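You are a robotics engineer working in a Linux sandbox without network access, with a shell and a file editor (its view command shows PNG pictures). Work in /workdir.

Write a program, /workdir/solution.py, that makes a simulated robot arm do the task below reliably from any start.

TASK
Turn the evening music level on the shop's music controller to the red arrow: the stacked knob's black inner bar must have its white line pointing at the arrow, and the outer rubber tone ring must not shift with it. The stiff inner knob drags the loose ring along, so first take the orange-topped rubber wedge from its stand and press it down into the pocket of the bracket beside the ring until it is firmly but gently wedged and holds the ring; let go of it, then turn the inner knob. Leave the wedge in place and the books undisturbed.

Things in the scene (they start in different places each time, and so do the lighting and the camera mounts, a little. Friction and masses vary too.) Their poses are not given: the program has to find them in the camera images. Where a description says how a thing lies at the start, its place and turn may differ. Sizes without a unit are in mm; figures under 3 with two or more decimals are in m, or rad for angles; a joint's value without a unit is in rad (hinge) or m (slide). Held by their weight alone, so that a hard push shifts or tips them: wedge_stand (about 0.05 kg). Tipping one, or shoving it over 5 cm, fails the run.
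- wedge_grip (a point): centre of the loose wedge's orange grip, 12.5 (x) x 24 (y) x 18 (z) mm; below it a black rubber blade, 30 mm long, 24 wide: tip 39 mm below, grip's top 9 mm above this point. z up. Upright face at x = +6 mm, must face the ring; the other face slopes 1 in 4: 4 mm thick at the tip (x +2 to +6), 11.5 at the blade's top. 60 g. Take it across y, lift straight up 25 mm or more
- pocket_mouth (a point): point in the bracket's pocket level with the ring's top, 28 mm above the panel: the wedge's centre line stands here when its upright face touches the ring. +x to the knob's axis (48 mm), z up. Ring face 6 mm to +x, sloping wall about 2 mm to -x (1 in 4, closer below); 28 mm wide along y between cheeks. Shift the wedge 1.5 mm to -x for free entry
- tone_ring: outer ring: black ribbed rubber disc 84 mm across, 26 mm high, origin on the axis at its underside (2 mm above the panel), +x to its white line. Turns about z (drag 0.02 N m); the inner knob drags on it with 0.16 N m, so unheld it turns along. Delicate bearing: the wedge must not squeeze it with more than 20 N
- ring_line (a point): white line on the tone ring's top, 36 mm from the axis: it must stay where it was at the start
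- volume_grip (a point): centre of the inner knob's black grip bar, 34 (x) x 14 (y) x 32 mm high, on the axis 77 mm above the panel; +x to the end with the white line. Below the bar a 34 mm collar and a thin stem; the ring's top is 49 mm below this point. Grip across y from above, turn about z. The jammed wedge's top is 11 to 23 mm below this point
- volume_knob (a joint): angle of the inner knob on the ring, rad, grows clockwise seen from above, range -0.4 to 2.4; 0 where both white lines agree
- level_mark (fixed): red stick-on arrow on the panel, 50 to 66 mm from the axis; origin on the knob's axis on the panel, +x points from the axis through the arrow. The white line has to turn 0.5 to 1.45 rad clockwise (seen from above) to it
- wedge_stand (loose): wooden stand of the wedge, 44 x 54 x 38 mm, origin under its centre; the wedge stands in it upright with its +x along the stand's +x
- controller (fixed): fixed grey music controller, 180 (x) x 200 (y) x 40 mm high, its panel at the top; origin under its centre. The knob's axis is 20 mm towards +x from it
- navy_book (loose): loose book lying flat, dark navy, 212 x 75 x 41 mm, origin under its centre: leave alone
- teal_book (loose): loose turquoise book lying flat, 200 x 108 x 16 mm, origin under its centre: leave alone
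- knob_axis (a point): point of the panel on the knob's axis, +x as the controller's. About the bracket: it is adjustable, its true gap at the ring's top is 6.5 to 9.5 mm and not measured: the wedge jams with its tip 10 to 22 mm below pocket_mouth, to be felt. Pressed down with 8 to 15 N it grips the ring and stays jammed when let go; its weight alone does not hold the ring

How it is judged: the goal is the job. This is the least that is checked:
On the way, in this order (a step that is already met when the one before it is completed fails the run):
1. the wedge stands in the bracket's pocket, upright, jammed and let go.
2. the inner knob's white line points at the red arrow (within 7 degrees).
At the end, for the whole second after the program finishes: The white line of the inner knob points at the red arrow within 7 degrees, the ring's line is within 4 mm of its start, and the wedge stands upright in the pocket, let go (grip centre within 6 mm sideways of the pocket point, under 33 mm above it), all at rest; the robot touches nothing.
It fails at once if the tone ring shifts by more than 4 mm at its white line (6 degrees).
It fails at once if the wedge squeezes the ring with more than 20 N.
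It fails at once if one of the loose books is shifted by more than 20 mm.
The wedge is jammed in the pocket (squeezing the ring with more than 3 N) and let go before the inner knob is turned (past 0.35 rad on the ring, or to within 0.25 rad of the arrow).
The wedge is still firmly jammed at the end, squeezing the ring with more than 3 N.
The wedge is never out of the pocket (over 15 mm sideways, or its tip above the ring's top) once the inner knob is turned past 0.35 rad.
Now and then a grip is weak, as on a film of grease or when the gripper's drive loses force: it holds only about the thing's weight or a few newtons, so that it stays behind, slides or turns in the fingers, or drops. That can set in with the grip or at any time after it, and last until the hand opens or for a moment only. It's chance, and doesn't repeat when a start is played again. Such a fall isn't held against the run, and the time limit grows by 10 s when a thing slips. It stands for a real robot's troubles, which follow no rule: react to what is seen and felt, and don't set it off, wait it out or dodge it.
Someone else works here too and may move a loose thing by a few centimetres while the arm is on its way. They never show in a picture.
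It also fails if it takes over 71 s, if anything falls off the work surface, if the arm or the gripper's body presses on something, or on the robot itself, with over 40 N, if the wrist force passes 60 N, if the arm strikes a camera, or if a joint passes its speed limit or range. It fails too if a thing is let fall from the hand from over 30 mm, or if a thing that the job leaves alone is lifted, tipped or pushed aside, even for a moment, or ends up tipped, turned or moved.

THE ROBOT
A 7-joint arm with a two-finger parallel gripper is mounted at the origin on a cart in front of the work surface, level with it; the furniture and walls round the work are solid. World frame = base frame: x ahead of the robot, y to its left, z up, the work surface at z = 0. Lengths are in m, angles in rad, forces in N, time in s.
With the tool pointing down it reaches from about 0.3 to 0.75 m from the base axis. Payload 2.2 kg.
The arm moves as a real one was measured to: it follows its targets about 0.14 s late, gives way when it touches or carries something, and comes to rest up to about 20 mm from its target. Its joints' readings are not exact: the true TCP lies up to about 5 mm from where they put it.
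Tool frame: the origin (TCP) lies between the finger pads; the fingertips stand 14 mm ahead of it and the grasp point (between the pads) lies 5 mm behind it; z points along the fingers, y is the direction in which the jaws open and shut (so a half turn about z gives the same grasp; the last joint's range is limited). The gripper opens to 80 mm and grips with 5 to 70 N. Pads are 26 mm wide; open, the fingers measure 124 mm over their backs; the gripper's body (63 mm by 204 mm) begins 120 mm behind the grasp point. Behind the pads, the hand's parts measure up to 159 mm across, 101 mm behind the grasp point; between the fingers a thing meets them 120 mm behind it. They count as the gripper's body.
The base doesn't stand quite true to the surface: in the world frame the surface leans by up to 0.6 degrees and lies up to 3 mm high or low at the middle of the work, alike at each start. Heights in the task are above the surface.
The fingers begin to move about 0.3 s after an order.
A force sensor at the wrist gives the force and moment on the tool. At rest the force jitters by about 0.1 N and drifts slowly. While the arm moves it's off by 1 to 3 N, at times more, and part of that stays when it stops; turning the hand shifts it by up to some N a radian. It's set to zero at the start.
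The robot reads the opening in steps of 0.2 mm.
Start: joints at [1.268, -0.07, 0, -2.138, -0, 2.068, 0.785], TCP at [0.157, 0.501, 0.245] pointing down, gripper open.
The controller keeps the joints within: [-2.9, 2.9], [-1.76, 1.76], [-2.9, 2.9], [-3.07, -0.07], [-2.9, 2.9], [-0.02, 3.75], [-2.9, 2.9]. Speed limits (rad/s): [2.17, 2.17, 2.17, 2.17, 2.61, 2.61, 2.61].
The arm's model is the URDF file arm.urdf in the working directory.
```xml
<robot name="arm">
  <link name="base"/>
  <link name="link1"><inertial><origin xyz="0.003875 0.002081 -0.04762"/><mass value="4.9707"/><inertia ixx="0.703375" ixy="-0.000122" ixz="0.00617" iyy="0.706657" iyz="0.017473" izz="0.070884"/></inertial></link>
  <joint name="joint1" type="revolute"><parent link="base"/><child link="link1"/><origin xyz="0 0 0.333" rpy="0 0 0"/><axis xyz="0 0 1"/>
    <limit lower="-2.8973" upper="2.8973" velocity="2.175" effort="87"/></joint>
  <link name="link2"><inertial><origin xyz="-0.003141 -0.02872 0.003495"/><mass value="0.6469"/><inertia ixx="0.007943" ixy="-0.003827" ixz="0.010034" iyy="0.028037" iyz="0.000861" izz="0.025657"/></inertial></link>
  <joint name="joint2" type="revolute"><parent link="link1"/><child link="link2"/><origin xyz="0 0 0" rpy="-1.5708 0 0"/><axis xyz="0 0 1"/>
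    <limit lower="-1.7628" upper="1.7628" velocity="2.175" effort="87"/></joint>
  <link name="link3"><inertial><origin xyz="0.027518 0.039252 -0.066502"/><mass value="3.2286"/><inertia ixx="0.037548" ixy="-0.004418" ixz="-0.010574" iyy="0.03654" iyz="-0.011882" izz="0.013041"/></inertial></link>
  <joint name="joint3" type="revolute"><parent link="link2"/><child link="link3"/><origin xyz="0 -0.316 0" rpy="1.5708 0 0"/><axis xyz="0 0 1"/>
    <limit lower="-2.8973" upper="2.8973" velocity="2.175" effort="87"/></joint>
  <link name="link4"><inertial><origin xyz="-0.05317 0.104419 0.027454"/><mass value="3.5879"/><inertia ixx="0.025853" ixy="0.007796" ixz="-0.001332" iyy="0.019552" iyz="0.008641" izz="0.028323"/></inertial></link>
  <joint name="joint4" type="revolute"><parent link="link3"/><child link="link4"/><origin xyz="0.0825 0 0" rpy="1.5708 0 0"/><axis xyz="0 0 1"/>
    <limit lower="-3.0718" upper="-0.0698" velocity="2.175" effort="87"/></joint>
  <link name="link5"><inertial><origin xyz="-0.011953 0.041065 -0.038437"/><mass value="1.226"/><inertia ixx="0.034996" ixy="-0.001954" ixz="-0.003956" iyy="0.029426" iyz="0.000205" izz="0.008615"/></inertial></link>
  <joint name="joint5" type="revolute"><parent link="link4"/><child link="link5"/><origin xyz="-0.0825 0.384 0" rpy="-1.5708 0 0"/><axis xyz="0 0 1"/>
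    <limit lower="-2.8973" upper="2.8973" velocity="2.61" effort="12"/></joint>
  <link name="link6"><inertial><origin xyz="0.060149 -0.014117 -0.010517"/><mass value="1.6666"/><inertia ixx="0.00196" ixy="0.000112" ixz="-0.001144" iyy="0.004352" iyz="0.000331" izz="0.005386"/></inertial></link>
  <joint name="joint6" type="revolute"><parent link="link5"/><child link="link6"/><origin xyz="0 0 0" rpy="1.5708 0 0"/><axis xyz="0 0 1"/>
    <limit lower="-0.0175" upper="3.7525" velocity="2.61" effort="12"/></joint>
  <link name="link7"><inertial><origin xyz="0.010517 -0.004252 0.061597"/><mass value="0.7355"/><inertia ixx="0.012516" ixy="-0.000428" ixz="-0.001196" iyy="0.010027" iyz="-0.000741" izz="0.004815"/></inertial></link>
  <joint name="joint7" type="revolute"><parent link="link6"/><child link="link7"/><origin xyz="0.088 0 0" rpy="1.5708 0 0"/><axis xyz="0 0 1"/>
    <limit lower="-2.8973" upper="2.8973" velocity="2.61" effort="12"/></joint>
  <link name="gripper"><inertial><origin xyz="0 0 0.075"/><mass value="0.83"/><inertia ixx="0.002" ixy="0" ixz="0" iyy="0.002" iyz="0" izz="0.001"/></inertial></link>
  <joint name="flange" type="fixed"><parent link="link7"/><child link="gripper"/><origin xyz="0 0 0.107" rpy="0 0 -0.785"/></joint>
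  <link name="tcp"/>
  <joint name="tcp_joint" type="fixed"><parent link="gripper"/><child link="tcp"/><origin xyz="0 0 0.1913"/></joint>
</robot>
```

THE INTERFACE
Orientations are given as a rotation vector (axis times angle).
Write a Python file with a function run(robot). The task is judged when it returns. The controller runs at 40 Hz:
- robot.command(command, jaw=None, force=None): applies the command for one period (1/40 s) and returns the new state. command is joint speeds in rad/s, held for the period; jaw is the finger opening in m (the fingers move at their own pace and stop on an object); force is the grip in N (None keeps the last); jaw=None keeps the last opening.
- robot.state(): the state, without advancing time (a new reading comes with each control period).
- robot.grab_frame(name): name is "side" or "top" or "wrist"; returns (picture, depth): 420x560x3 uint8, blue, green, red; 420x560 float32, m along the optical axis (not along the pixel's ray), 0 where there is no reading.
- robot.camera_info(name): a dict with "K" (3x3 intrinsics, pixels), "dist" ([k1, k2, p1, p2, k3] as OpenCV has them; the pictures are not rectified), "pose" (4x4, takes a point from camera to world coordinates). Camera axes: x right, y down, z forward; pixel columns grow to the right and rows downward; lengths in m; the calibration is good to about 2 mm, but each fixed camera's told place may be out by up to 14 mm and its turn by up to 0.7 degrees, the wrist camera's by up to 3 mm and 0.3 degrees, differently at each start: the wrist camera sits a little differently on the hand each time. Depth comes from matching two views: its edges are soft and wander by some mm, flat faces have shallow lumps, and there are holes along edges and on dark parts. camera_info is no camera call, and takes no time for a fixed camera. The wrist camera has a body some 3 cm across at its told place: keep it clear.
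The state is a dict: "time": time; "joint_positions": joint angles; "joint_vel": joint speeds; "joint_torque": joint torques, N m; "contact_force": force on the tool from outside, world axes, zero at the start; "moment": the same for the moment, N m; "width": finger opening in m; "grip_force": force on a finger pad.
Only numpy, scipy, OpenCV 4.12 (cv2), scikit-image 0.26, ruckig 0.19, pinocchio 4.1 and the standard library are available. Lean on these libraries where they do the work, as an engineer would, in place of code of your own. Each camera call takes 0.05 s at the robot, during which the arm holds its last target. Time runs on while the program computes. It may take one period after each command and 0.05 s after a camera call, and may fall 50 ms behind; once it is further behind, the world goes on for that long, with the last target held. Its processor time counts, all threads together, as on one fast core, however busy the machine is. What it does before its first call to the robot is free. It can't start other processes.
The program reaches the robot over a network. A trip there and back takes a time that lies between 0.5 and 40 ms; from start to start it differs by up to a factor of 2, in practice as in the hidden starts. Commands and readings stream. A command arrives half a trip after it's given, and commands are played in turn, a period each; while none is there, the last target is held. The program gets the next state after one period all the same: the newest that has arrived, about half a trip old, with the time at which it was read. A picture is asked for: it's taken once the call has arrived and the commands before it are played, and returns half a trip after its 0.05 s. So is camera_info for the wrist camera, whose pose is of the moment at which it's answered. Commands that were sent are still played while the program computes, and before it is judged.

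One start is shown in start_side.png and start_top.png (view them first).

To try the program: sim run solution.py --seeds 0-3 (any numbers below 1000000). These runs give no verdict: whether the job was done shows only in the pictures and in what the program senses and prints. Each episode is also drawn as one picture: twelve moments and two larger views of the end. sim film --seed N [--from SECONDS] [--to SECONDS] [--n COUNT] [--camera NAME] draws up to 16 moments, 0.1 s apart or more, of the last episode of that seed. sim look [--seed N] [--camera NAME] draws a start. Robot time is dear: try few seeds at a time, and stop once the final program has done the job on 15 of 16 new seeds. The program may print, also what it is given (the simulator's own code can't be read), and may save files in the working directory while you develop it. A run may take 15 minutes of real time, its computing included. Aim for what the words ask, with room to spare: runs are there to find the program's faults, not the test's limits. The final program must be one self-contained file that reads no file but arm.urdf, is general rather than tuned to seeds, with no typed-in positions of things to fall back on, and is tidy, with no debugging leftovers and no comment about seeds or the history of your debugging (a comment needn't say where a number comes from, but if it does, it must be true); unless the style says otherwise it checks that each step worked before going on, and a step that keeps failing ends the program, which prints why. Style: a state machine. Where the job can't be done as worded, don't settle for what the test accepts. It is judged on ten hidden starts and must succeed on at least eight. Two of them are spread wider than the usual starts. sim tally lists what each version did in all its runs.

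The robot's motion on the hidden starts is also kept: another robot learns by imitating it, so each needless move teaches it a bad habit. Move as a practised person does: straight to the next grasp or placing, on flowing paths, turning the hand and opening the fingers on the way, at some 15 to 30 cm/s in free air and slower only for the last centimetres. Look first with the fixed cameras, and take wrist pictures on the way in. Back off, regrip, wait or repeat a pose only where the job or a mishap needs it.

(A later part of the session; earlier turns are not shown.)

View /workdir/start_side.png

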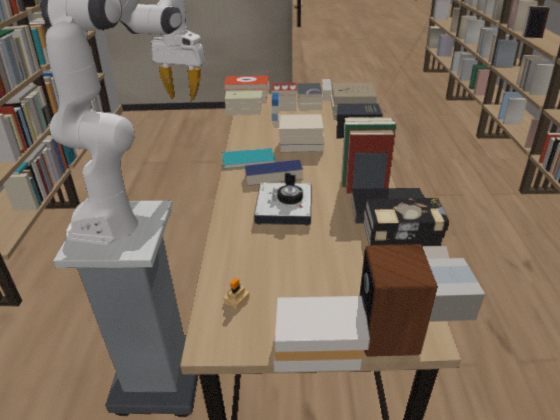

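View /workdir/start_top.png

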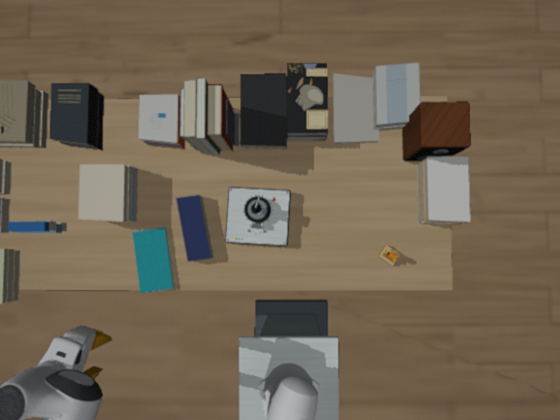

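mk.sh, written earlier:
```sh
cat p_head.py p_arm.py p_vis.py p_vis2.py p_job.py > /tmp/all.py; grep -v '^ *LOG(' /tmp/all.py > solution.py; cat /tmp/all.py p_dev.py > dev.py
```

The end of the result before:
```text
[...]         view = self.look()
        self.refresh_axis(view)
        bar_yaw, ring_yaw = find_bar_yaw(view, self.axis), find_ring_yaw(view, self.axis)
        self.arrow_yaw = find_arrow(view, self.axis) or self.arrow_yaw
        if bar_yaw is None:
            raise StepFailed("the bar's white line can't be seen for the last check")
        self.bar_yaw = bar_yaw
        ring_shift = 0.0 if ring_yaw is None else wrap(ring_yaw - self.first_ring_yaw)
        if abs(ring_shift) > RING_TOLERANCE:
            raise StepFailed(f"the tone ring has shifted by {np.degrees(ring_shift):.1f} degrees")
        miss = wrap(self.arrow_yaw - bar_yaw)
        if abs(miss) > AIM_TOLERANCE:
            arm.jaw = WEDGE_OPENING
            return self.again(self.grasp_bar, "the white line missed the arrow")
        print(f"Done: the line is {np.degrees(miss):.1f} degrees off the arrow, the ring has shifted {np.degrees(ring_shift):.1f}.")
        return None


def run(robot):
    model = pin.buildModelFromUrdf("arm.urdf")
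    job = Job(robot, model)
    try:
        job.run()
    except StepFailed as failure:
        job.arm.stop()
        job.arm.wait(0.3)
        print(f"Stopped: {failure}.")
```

```bash
cd /workdir; python3 - <<'E'
from rp import *
rep('p_vis2.py',("cv2.minAreaRect(np.float32(view.points[blob & (mask > 0)][:, :2]))","cv2.minAreaRect(view.points[blob & (mask > 0), :2].astype(np.float32, order=\"C\"))"))
E
sh mk.sh; cat drop.py; f(){ grep -v -e drawn -e printed -e '^[0-9] run'; }; (cat dev.py; echo DELAY=0.35; cat drop.py) > exp.py; sim run exp.py --seeds 14 | f; sim run exp.py --seeds 19 | f
```

```text

# development only: opens the fingers once, some time after the first lift
_cmd = Rec.command
DROP = dict(t=None, done=False)
def _c(s, c, jaw=None, force=None):
    lifts = [l[0] for l in REC['log'] if l[1:3] == ('STEP', 'carry_wedge')]
    if lifts and DROP['t'] is None: DROP['t'] = lifts[0] + DELAY
    t = s.r.state()['time']
    if DROP['t'] and DROP['t'] < t < DROP['t'] + 0.2: jaw = 0.034
    return _cmd(s, c, jaw, force)
Rec.command = _c
seed 14: ran (38.07 s, 0.06 s of it while the program computed)
  peaks (forces smoothed over 0.04 s; joint_speed as a share of its limit): {'wrist_N': 13.89, 'joint_speed': 0.77}
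    Trying again: the wedge slipped out of the fingers.
    Trying again: the wedge wasn't in view.
    Done: the line is 1.4 degrees off the arrow, the ring has shifted -0.2.
    rec 41
seed 19: ran (11.36 s, 0.08 s of it while the program computed)
  peaks (forces smoothed over 0.04 s; joint_speed as a share of its limit): {'wrist_N': 2.48, 'joint_speed': 0.33}
    Trying again: the wedge slipped out of the fingers.
    Trying again: the wedge wasn't in view.
    Stopped: the fallen wedge lies where the arm can't set it upright.
    rec 42
```

```bash
cd /workdir; python3 show.py 42 | tail -20; ls -t *.png pics | head
```

```text
0.00 STEP survey
0.00 STEP reach_wedge
2.33 grip Grip(centre=array([0.5305, 0.1953, 0.0625]), yaw=np.float64(-0.4523390501757829), misfit=np.float64(0.00022297791583439217))
2.33 STEP grasp_wedge
2.83 grip Grip(centre=array([0.5297, 0.1953, 0.063 ]), yaw=np.float64(-0.43526036643779964), misfit=np.float64(0.00019157111191194832))
4.02 STEP carry_wedge
5.12 STEP seek_wedge
6.39 seek None
7.48 STEP seek_wedge
7.48 seek Grip(centre=array([0.4491, 0.1497, 0.0095]), yaw=np.float64(0.16613633984421705), misfit=np.float64(0.0018153248059015466))
7.48 STEP pick_up_fallen
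8.68 stand (0.5461334586143494, 0.22363100945949554) (0.02661685086786747, 0.04184192419052124) 40.48562240600586
8.68 standpose Grip(centre=array([0.5461, 0.2236, 0.063 ]), yaw=np.float64(0.7066074107039908), misfit=0.0) Grip(centre=array([0.5297, 0.1953, 0.063 ]), yaw=np.float64(-0.43526036643779964), misfit=np.float64(0.00019157111191194832))
9.59 fallen [0.4496 0.1497 0.0187] 0.46836414599416487 [(np.float64(-11.6), np.float64(10.9)), (np.float64(-11.5), np.float64(11.0)), (np.float64(-11.5), np.float64(11.6)), (np.float64(-11.3), np.float64(10.5)), (np.float64(-10.1), np.float64(10.6)), (np.float64(-10.5), np.float64(10.2)), (np.float64(-10.5), np.float64(9.7)), (np.float64(-11.5), np.float64(11.4)), (np.float64(-11.9), np.float64(12.1)), (np.float64(-11.8), np.float64(11.6)), (np.float64(-11.7), np.float64(11.7)), (np.float64(-11.6), np.float64(11.7)), (np.float64(-11.5), np.float64(11.8)), (np.float64(-11.5), np.float64(11.9)), (np.float64(-11.4), np.float64(12.0)), (np.float64(-11.2), np.float64(11.5)), (np.float64(-11.1), np.float64(11.6)), (np.float64(-11.0), np.float64(11.7)), (np.float64(-10.9), np.float64(11.7)), (np.float64(-11.3), np.float64(11.8))]
9.59 slopes -0.21743031530244905 -0.2611289843477999
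9.59 fallen Fallen(centre=array([0.4496, 0.1497, 0.0124]), yaw=np.float64(0.46836414599416487), pitch=np.float64(-1.3153710617981065), spin=0.0)
start_side.png
start_top.png

pics:
a.png
film_77_19.png
film_76_14.png
film_75_19.png
film_75_14.png
part_4_19.png
```

```bash
cd /workdir; f(){ grep -v -e drawn -e printed -e '^[0-9] run'; }; i=20; for o in "-0.045,0" "0.045,0" "0,0.045"; do (cat dev.py; cat <<E
_sw = spot_wedge
def spot_wedge(v, h):
    c, y = _sw(v, h)
    return c + np.array([$o, 0]), y + 0.3
E
) > exp.py; sim run exp.py --seeds $i | f; i=$((i+1)); done
```

```text
seed 20: ran (17.71 s)
  peaks (forces smoothed over 0.04 s; joint_speed as a share of its limit): {'wrist_N': 14.62, 'joint_speed': 0.46}
    Done: the line is -0.5 degrees off the arrow, the ring has shifted 0.5.
    rec 43
seed 21: ran (19.32 s)
  peaks (forces smoothed over 0.04 s; joint_speed as a share of its limit): {'wrist_N': 15.22, 'joint_speed': 0.5}
    Done: the line is 0.9 degrees off the arrow, the ring has shifted -0.7.
    rec 44
seed 22: ran (19.29 s)
  peaks (forces smoothed over 0.04 s; joint_speed as a share of its limit): {'wrist_N': 14.24, 'joint_speed': 0.36}
    Done: the line is 0.6 degrees off the arrow, the ring has shifted 0.9.
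    rec 45
```

```bash
cd /workdir; python3 - <<'E'
from rp import *
rep('p_vis.py',
("""    yaw: float
    misfit: float
""","""    yaw: float
    misfit: float = 0.0
"""),
("""            centre[2] = np.nanmax(heights[blob])
            best, best_score = (centre, wrap(bearing(axes[:, 0]), np.pi)), score
""","""            best, best_score = Grip(np.r_[centre[:2], STAND_GRIP_HEIGHT], wrap(bearing(axes[:, 0]), np.pi)), score
"""),
('''"""Rough centre and yaw of the orange grip in the top view: a small patch that stands free."""''','''"""The orange grip, roughly, from the top view: a small patch that stands free."""'''),
("""        if len(points) > 60 and np.linalg.norm(np.median(points, axis=0) - guess) < reach and np.ptp(np.percentile(points, [10, 90], axis=0), axis=0).max() < 35 * MM:
            found.append(blob)
""","""        if len(points) > 60:
            low, middle, high = np.percentile(points, [10, 50, 90], axis=0)
            if np.linalg.norm(middle - guess) < reach and (high - low).max() < 35 * MM:
                found.append(blob)
"""),
("""    fit = least_squares(misfit, np.r_[top[:, :2].mean(0) / MM, yaw], loss="soft_l1", f_scale=0.5, x_scale=[1, 1, 0.1], xtol=1e-5, ftol=1e-3)
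""","""    fit = least_squares(misfit, np.r_[top[:, :2].mean(0) / MM, yaw],
                        loss="soft_l1", f_scale=0.5, x_scale=[1, 1, 0.1], xtol=1e-5, ftol=1e-3)
"""))
rep('p_vis2.py',("last.yaw + wrap(yaw - last.yaw, np.pi), 0.0)","last.yaw + wrap(yaw - last.yaw, np.pi))"),
("""    dark = (view.picture.max(2) < 62) & (np.linalg.norm(flat - grip, axis=2) < 44 * MM) & ~(np.abs(view.height - z + 4 * MM) > 7 * MM)
""","""    near = (np.linalg.norm(flat - grip, axis=2) < 44 * MM) & ~(np.abs(view.height - z + 4 * MM) > 7 * MM)
    dark = near & (view.picture.max(2) < 62)
"""))
rep('p_job.py',
("""        top, yaw = spot_wedge(view, heights)
        self.grip = self.stand = Grip(np.r_[top[:2], STAND_GRIP_HEIGHT], yaw, np.inf)
""","""        self.grip = self.stand = spot_wedge(view, heights)
"""),
("KNOB_SPEED = 0.7  # the knob drags harder on the ring when turned fast","KNOB_SPEED = 0.7"),
)
E
sh mk.sh; python3 - <<'E'
import ast,re
s=open('/workdir/solution.py').read()
t=ast.parse(s)
names=[n.id for n in ast.walk(t) if isinstance(n,ast.Name)]+[n.attr for n in ast.walk(t) if isinstance(n,ast.Attribute)]
from collections import Counter
c=Counter(names)
for n in ast.walk(t):
    if isinstance(n,(ast.FunctionDef,ast.ClassDef)) and c[n.name]==0: print('unused def',n.name)
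for n in t.body:
    if isinstance(n,ast.Assign):
        for m in ast.walk(n.targets[0]):
            if isinstance(m,ast.Name) and c[m.id]<2: print('unused',m.id)
for fn in ast.walk(t):
    if isinstance(fn,ast.FunctionDef):
        st={m.id for m in ast.walk(fn) if isinstance(m,ast.Name) and isinstance(m.ctx,ast.Store)}
        ld={m.id for m in ast.walk(fn) if isinstance(m,ast.Name) and isinstance(m.ctx,ast.Load)}
        if st-ld-{'_'}: print(fn.name,st-ld)
print([ (i+1,len(l)) for i,l in enumerate(s.split('\n')) if len(l)>125])
print('LOG' in s, 'seed' in s)
E
cat t12.py | head -30; cat p_dev.py
```

```text
unused def __init__
unused def __init__
unused def __init__
unused def __init__
[(494, 126), (1023, 127), (1193, 132)]
False False
exec(open('t2.py').read().rsplit('if __name__',1)[0])
import glob
H=[]
def LOG(*a):
    if a[0]=='heldfit': H.append(a[1:])
for i in [8,9,10,11,12,13,14,17,18,20,21,22,23,24,26,27,28,29]+list(range(31,len(glob.glob('d/r*.pkl')))):
    R_,fr,view=load(i);T=np.array([f[3]['time'] for f in fr]);o=[];h=[]
    for l in R_['log']:
        k=np.argmin([abs(f[2]['time']-l[0]) for f in fr])
        if l[1] in('grip','seated'):
            v=view(k);t=time.time();g=find_standing_grip(v,fk(fr[k][2]['joint_positions'])[:3,3],.15);t=time.time()-t;o.append(g.misfit*1e3 if g else np.nan)
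        if l[1]=='heldfit':
            w=find_held_wedge(view(k,True));h.append(((H[-1][0]-l[2])*[1,1,1e3]).round(2).tolist()+[float(abs(H[-1][1]).max().round(2))] if w else None)
    print(i,np.array(o),h[:2])
print(t)


import pickle, os, traceback
np.set_printoptions(precision=4, suppress=True, linewidth=200)
REC = dict(states=[], frames=[], log=[], info={})
def LOG(*a):
    REC['log'].append((REC['states'][-1][0]['time'] if REC['states'] else 0, *[np.copy(x) if isinstance(x, np.ndarray) else x for x in a]))
class Rec:
    def __init__(s, r): s.r = r
    def state(s): return s.r.state()
    def camera_info(s, n):
        REC['info'][n] = s.r.camera_info(n); return REC['info'][n]
    def command(s, c, jaw=None, force=None):
        st = s.r.command(c, jaw=jaw, force=force); REC['states'].append((st, c.copy(), jaw)); return st
    def grab_frame(s, n):
        b = s.r.state(); f = s.r.grab_frame(n); REC['frames'].append((n, f, b, s.r.state())); return f
_run = run
def run(robot):
    try: _run(Rec(robot))
    except Exception: print(traceback.format_exc())
    i = 0
    while True:
        try: f = open(f'd/r{i}.pkl', 'xb'); break
        except FileExistsError: i += 1
    REC['log'] = [tuple(str(x) if hasattr(x, '__dataclass_fields__') else x for x in l) for l in REC['log']]; pickle.dump(REC, f); f.close(); print('rec', i)
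```

```bash
cd /workdir; cat > t13.py <<'E'
exec(open('t2.py').read().rsplit('if __name__',1)[0])
def LOG(*a): pass
for i in [12,13,14,17,18,20,21,22,23,24,26,27,28,29,31,32,33,34,35,36,41,43,44,45]:
    R_,fr,view=load(i)
    if not any(l[1:3]==('STEP','withdraw') for l in R_['log']): continue
    v=view(len(fr)-1)
    ax=[l[2] for l in R_['log'] if l[1]=='axis' and l[2] is not None][-1]
    py=[l[2] for l in R_['log'] if l[1]=='found'][-1][0]
    se=[l[2] for l in R_['log'] if l[1]=='seated'][-1]
    mouth=ax-POCKET_RADIUS*heading(py)+RING_TOP*UP
    g=find_standing_grip(v,mouth+.022*UP,.03)
    print(i,se.round(1), None if g is None else (((g.centre-mouth)@pin.rpy.rpyToMatrix(0,0,py)*1e3).round(1),round(g.misfit*1e3,2)))
E
python3 t13.py
```

```text
12 [ 0.3  0.7 22.9] (array([ 6.5, -4.7, 23.1]), np.float64(1.93))
13 [ 0.3 -0.1 16.7] (array([ 0.7, -6.3, 16.1]), np.float64(1.13))
14 [-0.   0.1 27.5] (array([ 17.9, -17.9,  66.8]), np.float64(2.63))
17 [ 0.2 -0.8 16.6] (array([ 0.2, -5.6, 16.2]), np.float64(1.16))
18 [ 0.3 -0.3 19.5] (array([ 0.4, -4.8, 19.3]), np.float64(1.12))
22 [ 0.5 -0.1 17.9] (array([ 5.8, -5.2, 17.6]), np.float64(1.48))
23 [ 0.1 -0.6 26.4] (array([ 5.4, -4.9, 26.6]), np.float64(1.89))
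24 [ 0.6  0.8 19.7] (array([ 6.3, -5.7, 19.8]), np.float64(1.14))
26 [ 0.6 -1.6 24.9] (array([ 0.2, -1.9, 24.3]), np.float64(0.22))
27 [ 0.1  0.7 26.3] (array([ 0.2, -6.6, 25.9]), np.float64(1.37))
28 [ 0.2  0.2 27.3] (array([ 15.9, -16.1,  58.6]), np.float64(2.6))
29 [ 0.3 -0.4 16.7] (array([  7.4, -10.8,  18.5]), np.float64(1.53))
32 [ 0.1 -0.6 18.3] (array([ 6.6, -8.1, 19.1]), np.float64(1.28))
33 [ 0.2  0.8 23.3] (array([  9.2, -12.9,  31. ]), np.float64(2.03))
34 [ 0.2 -0.3 27.2] (array([  8.1, -12.5,  31.7]), np.float64(1.68))
35 [-1.5  0.4 22.7] (array([  5.2, -23.6,  42.8]), np.float64(2.35))
41 [ 0.4  0.5 23. ] (array([ 0. , -3.9, 23.4]), np.float64(1.87))
43 [ 0.4 -0.3 20.6] (array([ 0.6, -8.7, 20.8]), np.float64(1.38))
44 [ 0.4  0.2 23.4] (array([ 15. , -16.2,  62. ]), np.float64(2.34))
45 [ 0.3 -0.9 21.2] (array([ 0.3, -1.6, 21.6]), np.float64(0.64))
```

```bash
cd /workdir; f(){ grep -v -e drawn -e printed -e '^[0-9] run'; }; sed 's/LEAN_BACK if cramped else 0.0/LEAN_BACK/' dev.py > exp.py; sim run exp.py --seeds 8 | f; sed 's/if end > arm.model.upperPositionLimit\[6\] - 0.06:/if True:/' dev.py > exp.py; sim run exp.py --seeds 23 | f;  python3 - <<'E'
import pickle,glob,numpy as np
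for i in range(8,48):
    try: R=pickle.load(open(f'/workdir/d/r{i}.pkl','rb'))
    except Exception as e: continue
    q=np.array([s[0]['joint_positions'] for s in R['states']]); print(i,round(q[:,6].min(),2),round(q[:,6].max(),2),end=' | ')
E
```

```text
seed 8: ran (17.62 s)
  peaks (forces smoothed over 0.04 s; joint_speed as a share of its limit): {'wrist_N': 15.55, 'joint_speed': 0.48}
    Done: the line is 1.3 degrees off the arrow, the ring has shifted -1.8.
    rec 46
seed 23: ran (38.33 s)
  peaks (forces smoothed over 0.04 s; joint_speed as a share of its limit): {'wrist_N': 22.96, 'joint_speed': 0.49}
    Trying again: the wedge slipped out of the fingers.
    Trying again: the wedge didn't hold the ring.
    Trying again: the fingers didn't grip the bar.
    Stopped: the move would take a joint to its limit.
    rec 47
8 0.78 2.3 | 9 0.52 1.63 | 10 0.35 2.01 | 11 -0.01 1.71 | 12 0.01 2.29 | 13 0.38 2.12 | 14 0.39 1.7 | 15 0.38 0.81 | 16 0.39 0.8 | 17 -1.64 2.13 | 18 0.32 2.29 | 19 0.78 0.79 | 20 -1.84 1.52 | 21 0.78 0.89 | 22 0.78 2.0 | 23 0.45 1.76 | 24 -0.26 1.95 | 25 0.78 1.26 | 26 0.78 2.3 | 27 0.51 1.76 | 28 0.46 1.7 | 29 0.78 1.96 | 30 0.78 1.26 | 31 -1.72 0.79 | 32 0.14 1.92 | 33 0.69 1.76 | 34 0.24 1.99 | 35 0.78 1.97 | 36 0.78 1.26 | 37 -1.7 0.79 | 38 -1.86 2.52 | 39 0.78 1.68 | 40 -0.21 0.79 | 41 -1.71 2.01 | 42 0.78 1.68 | 43 0.78 2.03 | 44 0.05 2.05 | 45 0.52 2.08 | 46 0.46 1.76 | 47 -2.82 1.01 |
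```

```bash
cd /workdir; python3 show.py 47 | grep -v ' press ' | cut -c1-220; ls -t pics | head -3
```

```text
0.00 STEP survey
0.00 STEP reach_wedge
3.48 grip Grip(centre=array([ 0.583 , -0.1682,  0.0629]), yaw=np.float64(0.45997643367099084), misfit=np.float64(0.00015519256871113929))
3.48 STEP grasp_wedge
3.97 grip Grip(centre=array([ 0.5828, -0.1679,  0.0626]), yaw=np.float64(0.4717115015550233), misfit=np.float64(0.00020187078016374623))
5.14 STEP carry_wedge
5.54 STEP seek_wedge
6.92 seek Grip(centre=array([ 0.5829, -0.1684,  0.0629]), yaw=np.float64(0.4738869356889439), misfit=np.float64(0.00029784005400671735))
6.92 STEP reach_wedge
7.51 grip Grip(centre=array([ 0.5827, -0.1683,  0.0628]), yaw=np.float64(0.464139352682686), misfit=np.float64(0.00024355066943590692))
7.51 STEP grasp_wedge
7.97 grip Grip(centre=array([ 0.5826, -0.1681,  0.0624]), yaw=np.float64(0.4781671872432094), misfit=np.float64(0.00015847281141729097))
9.15 STEP carry_wedge
10.78 axis [0.5118 0.0109 0.0454]
10.78 found [np.float64(-0.18086727599252672), np.float64(-1.3435499931550192), np.float64(-0.1906346168604678), np.float64(-0.07825817958102377)]
10.78 heldfit [ 0.0494 -3.8988 -0.0287] [ 0.0836 -0.0799  0.0194 -0.0056]
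10.78 STEP aim_wedge
11.69 axis [0.5116 0.0113 0.0456]
11.69 heldfit [ 0.2584 -4.0164 -0.0251] [-0.1157  0.112  -0.0283  0.0076]
11.69 aim [-0.3697  0.4387  0.3227  0.     -3.5797] -0.005269733792748696
12.03 STEP lower_wedge
13.16 touch 0.01475947789939172 [-1.0201  0.0155  3.4047]
13.16 STEP press_wedge
15.86 axis [0.5114 0.0113 0.0457]
15.86 seated [ 0.43    0.2432 23.3183] 0.016499109719347343 0.015681676149368294 14.332649717289256 0.0002163479096716165
15.86 STEP grasp_bar
20.61 STEP try_ring
21.18 axis None
21.18 trial -0.17515775262184263 0
22.27 STEP regrasp_in_pocket
26.95 STEP lower_wedge
27.12 touch 0.015792792840876674 [-0.9676  0.6031  3.0774]
27.12 STEP press_wedge
30.35 axis [0.5114 0.0114 0.0453]
30.35 seated [ 0.5414  0.4177 23.3581] 0.01648002826659259 0.015641904950141915 13.898761108130712 0.00016721789079224034
30.35 STEP grasp_bar
35.37 STEP grasp_bar
a.png
film_82_23.png
film_81_8.png
```

```bash
cd /workdir; python3 - <<'E'
import pickle,numpy as np
np.set_printoptions(precision=3,suppress=True,linewidth=200)
R=pickle.load(open('d/r47.pkl','rb'))
for s,c,j in R['states'][::4]:
    t=s['time']
    if 19.3<t<21.5 or 33.3<t<35.6: print(round(t,2),j,round(s['width']*1e3,1),round(s['grip_force'],1),s['contact_force'],s['moment'],s['joint_positions'][[0,6]])
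print([(i,f[2]['time']) for i,f in enumerate(R['frames'])])
E
python3 full.py 47:10,11
```

```text
19.33 0.048 48.0 0.0 [-6.319  3.687 -0.268] [-0.022 -0.158 -0.226] [ 0.023 -2.062]
19.43 0.048 48.0 0.0 [-6.232  3.279  0.321] [-0.02  -0.157 -0.235] [ 0.023 -2.116]
19.53 0.048 48.0 0.0 [-6.317  3.079  0.118] [-0.02  -0.182 -0.233] [ 0.023 -2.137]
19.63 0.048 48.0 0.0 [-6.407  3.181  0.797] [-0.014 -0.161 -0.245] [ 0.023 -2.14 ]
19.73 0.048 48.0 0.0 [-6.815  3.343  0.937] [-0.024 -0.15  -0.251] [ 0.023 -2.141]
19.83 0.048 48.0 0.0 [-6.976  2.905 -0.195] [-0.015 -0.178 -0.252] [ 0.023 -2.141]
19.93 0.0 48.0 0.0 [-6.732  3.269 -0.382] [-0.014 -0.18  -0.254] [ 0.023 -2.142]
20.03 0.0 48.0 0.0 [-6.496  3.472 -0.954] [-0.022 -0.171 -0.248] [ 0.023 -2.142]
20.13 0.0 48.0 0.0 [-6.817  3.448  0.013] [-0.028 -0.145 -0.258] [ 0.023 -2.142]
20.23 0.0 43.3 0.0 [-6.479  2.998  0.173] [-0.012 -0.161 -0.251] [ 0.023 -2.142]
20.33 0.0 33.9 0.0 [-6.92   3.177 -0.219] [-0.015 -0.164 -0.25 ] [ 0.023 -2.142]
20.43 0.0 24.0 0.0 [-6.728  3.271  0.118] [-0.013 -0.157 -0.254] [ 0.023 -2.142]
20.53 0.0 13.9 2.5 [-7.408 -0.424  0.928] [-1.254  0.106 -0.272] [ 0.023 -2.142]
20.63 0.0 11.3 40.0 [-7.53   2.707  1.412] [-0.265  0.074 -0.305] [ 0.022 -2.142]
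20.73 0.0 11.3 40.0 [-7.588  2.934  1.31 ] [-0.051  0.057 -0.31 ] [ 0.022 -2.142]
20.83 0.0 11.3 40.0 [-7.427  3.382  1.298] [-0.01   0.072 -0.246] [ 0.021 -2.139]
20.93 0.0 11.3 40.0 [-7.183  3.267  1.749] [-0.077  0.091 -0.132] [ 0.021 -2.125]
21.03 0.0 11.3 40.1 [-6.965  3.32   1.759] [-0.045  0.088 -0.089] [ 0.021 -2.108]
21.13 0.0 11.3 40.1 [-7.143  3.218  1.535] [-0.006  0.086 -0.087] [ 0.021 -2.099]
21.3 0.0 11.3 40.1 [-7.052  3.002  1.639] [-0.016  0.084 -0.081] [ 0.021 -2.098]
21.4 0.0 11.3 40.1 [-7.027  3.185  1.626] [-0.013  0.086 -0.081] [ 0.021 -2.098]
33.37 0.048 48.0 0.0 [-4.047  4.08   0.487] [-0.048 -0.098 -0.181] [ 0.026 -1.557]
33.47 0.048 48.0 0.0 [-3.734  4.358  0.405] [-0.061 -0.135 -0.203] [ 0.025 -1.678]
33.57 0.048 48.0 0.0 [-4.865  4.658 -0.439] [-0.044 -0.126 -0.219] [ 0.025 -1.798]
33.67 0.048 48.0 0.0 [-6.139  4.439 -0.979] [-0.025 -0.128 -0.223] [ 0.025 -1.917]
33.77 0.048 48.0 0.0 [-6.044  3.382 -0.229] [-0.027 -0.148 -0.214] [ 0.024 -2.021]
33.87 0.048 48.0 0.0 [-6.273  2.891  0.042] [-0.026 -0.163 -0.229] [ 0.023 -2.093]
33.97 0.048 48.0 0.0 [-6.062  3.026 -0.01 ] [-0.027 -0.159 -0.231] [ 0.022 -2.13 ]
34.07 0.048 48.0 0.0 [-6.685  3.505  0.591] [-0.02  -0.187 -0.247] [ 0.022 -2.139]
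34.17 0.048 48.0 0.0 [-6.642  3.363  0.886] [-0.018 -0.129 -0.251] [ 0.022 -2.14 ]
34.27 0.048 48.0 0.0 [-6.64   3.442  0.842] [-0.032 -0.162 -0.251] [ 0.022 -2.141]
34.37 0.0 48.0 0.0 [-6.493  3.042  0.054] [-0.022 -0.18  -0.245] [ 0.022 -2.141]
34.47 0.0 48.0 0.0 [-5.943  2.808 -0.827] [-0.025 -0.17  -0.25 ] [ 0.022 -2.141]
34.57 0.0 48.0 0.0 [-6.66   3.123  0.112] [-0.02  -0.131 -0.25 ] [ 0.022 -2.141]
34.67 0.0 46.9 0.0 [-6.624  3.172  0.243] [-0.021 -0.143 -0.25 ] [ 0.022 -2.142]
34.77 0.0 38.8 0.0 [-6.634  3.105  0.288] [-0.022 -0.154 -0.257] [ 0.022 -2.142]
34.87 0.0 29.2 32.2 [-7.008  2.795  0.948] [-0.153  0.003 -0.126] [ 0.022 -2.142]
34.97 0.048 27.7 40.0 [-7.231  2.258  1.185] [-0.19   0.024 -0.081] [ 0.022 -2.145]
35.07 0.048 27.7 40.0 [-7.308  2.582  1.202] [-0.196  0.02  -0.101] [ 0.022 -2.145]
35.17 0.048 27.7 40.0 [-7.169  2.326  1.067] [-0.199  0.03  -0.09 ] [ 0.022 -2.145]
35.27 0.048 29.2 22.9 [-7.281  2.489  0.912] [-0.188  0.048 -0.19 ] [ 0.022 -2.145]
35.37 0.048 37.1 0.0 [-6.773  3.156  0.167] [-0.024 -0.137 -0.254] [ 0.022 -2.145]
35.47 0.048 45.7 0.0 [-6.616  3.387 -0.184] [-0.001 -0.214 -0.258] [ 0.022 -2.145]
35.57 0.048 47.7 0.0 [-6.409  3.229 -0.157] [-0.025 -0.182 -0.259] [ 0.022 -2.145]
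[(0, 0.0083), (1, 0.0833), (2, 3.475), (3, 3.9667), (4, 6.9167), (5, 7.5083), (6, 7.975), (7, 10.775), (8, 11.6917), (9, 15.8583), (10, 21.1833), (11, 30.35)]
Traceback (most recent call last):
  File "/workdir/full.py", line 5, in <module>
    I+=[fr[int(j)][1][0] for j in k.split(',')]
        ~~^^^^^^^^
IndexError: list index out of range
```

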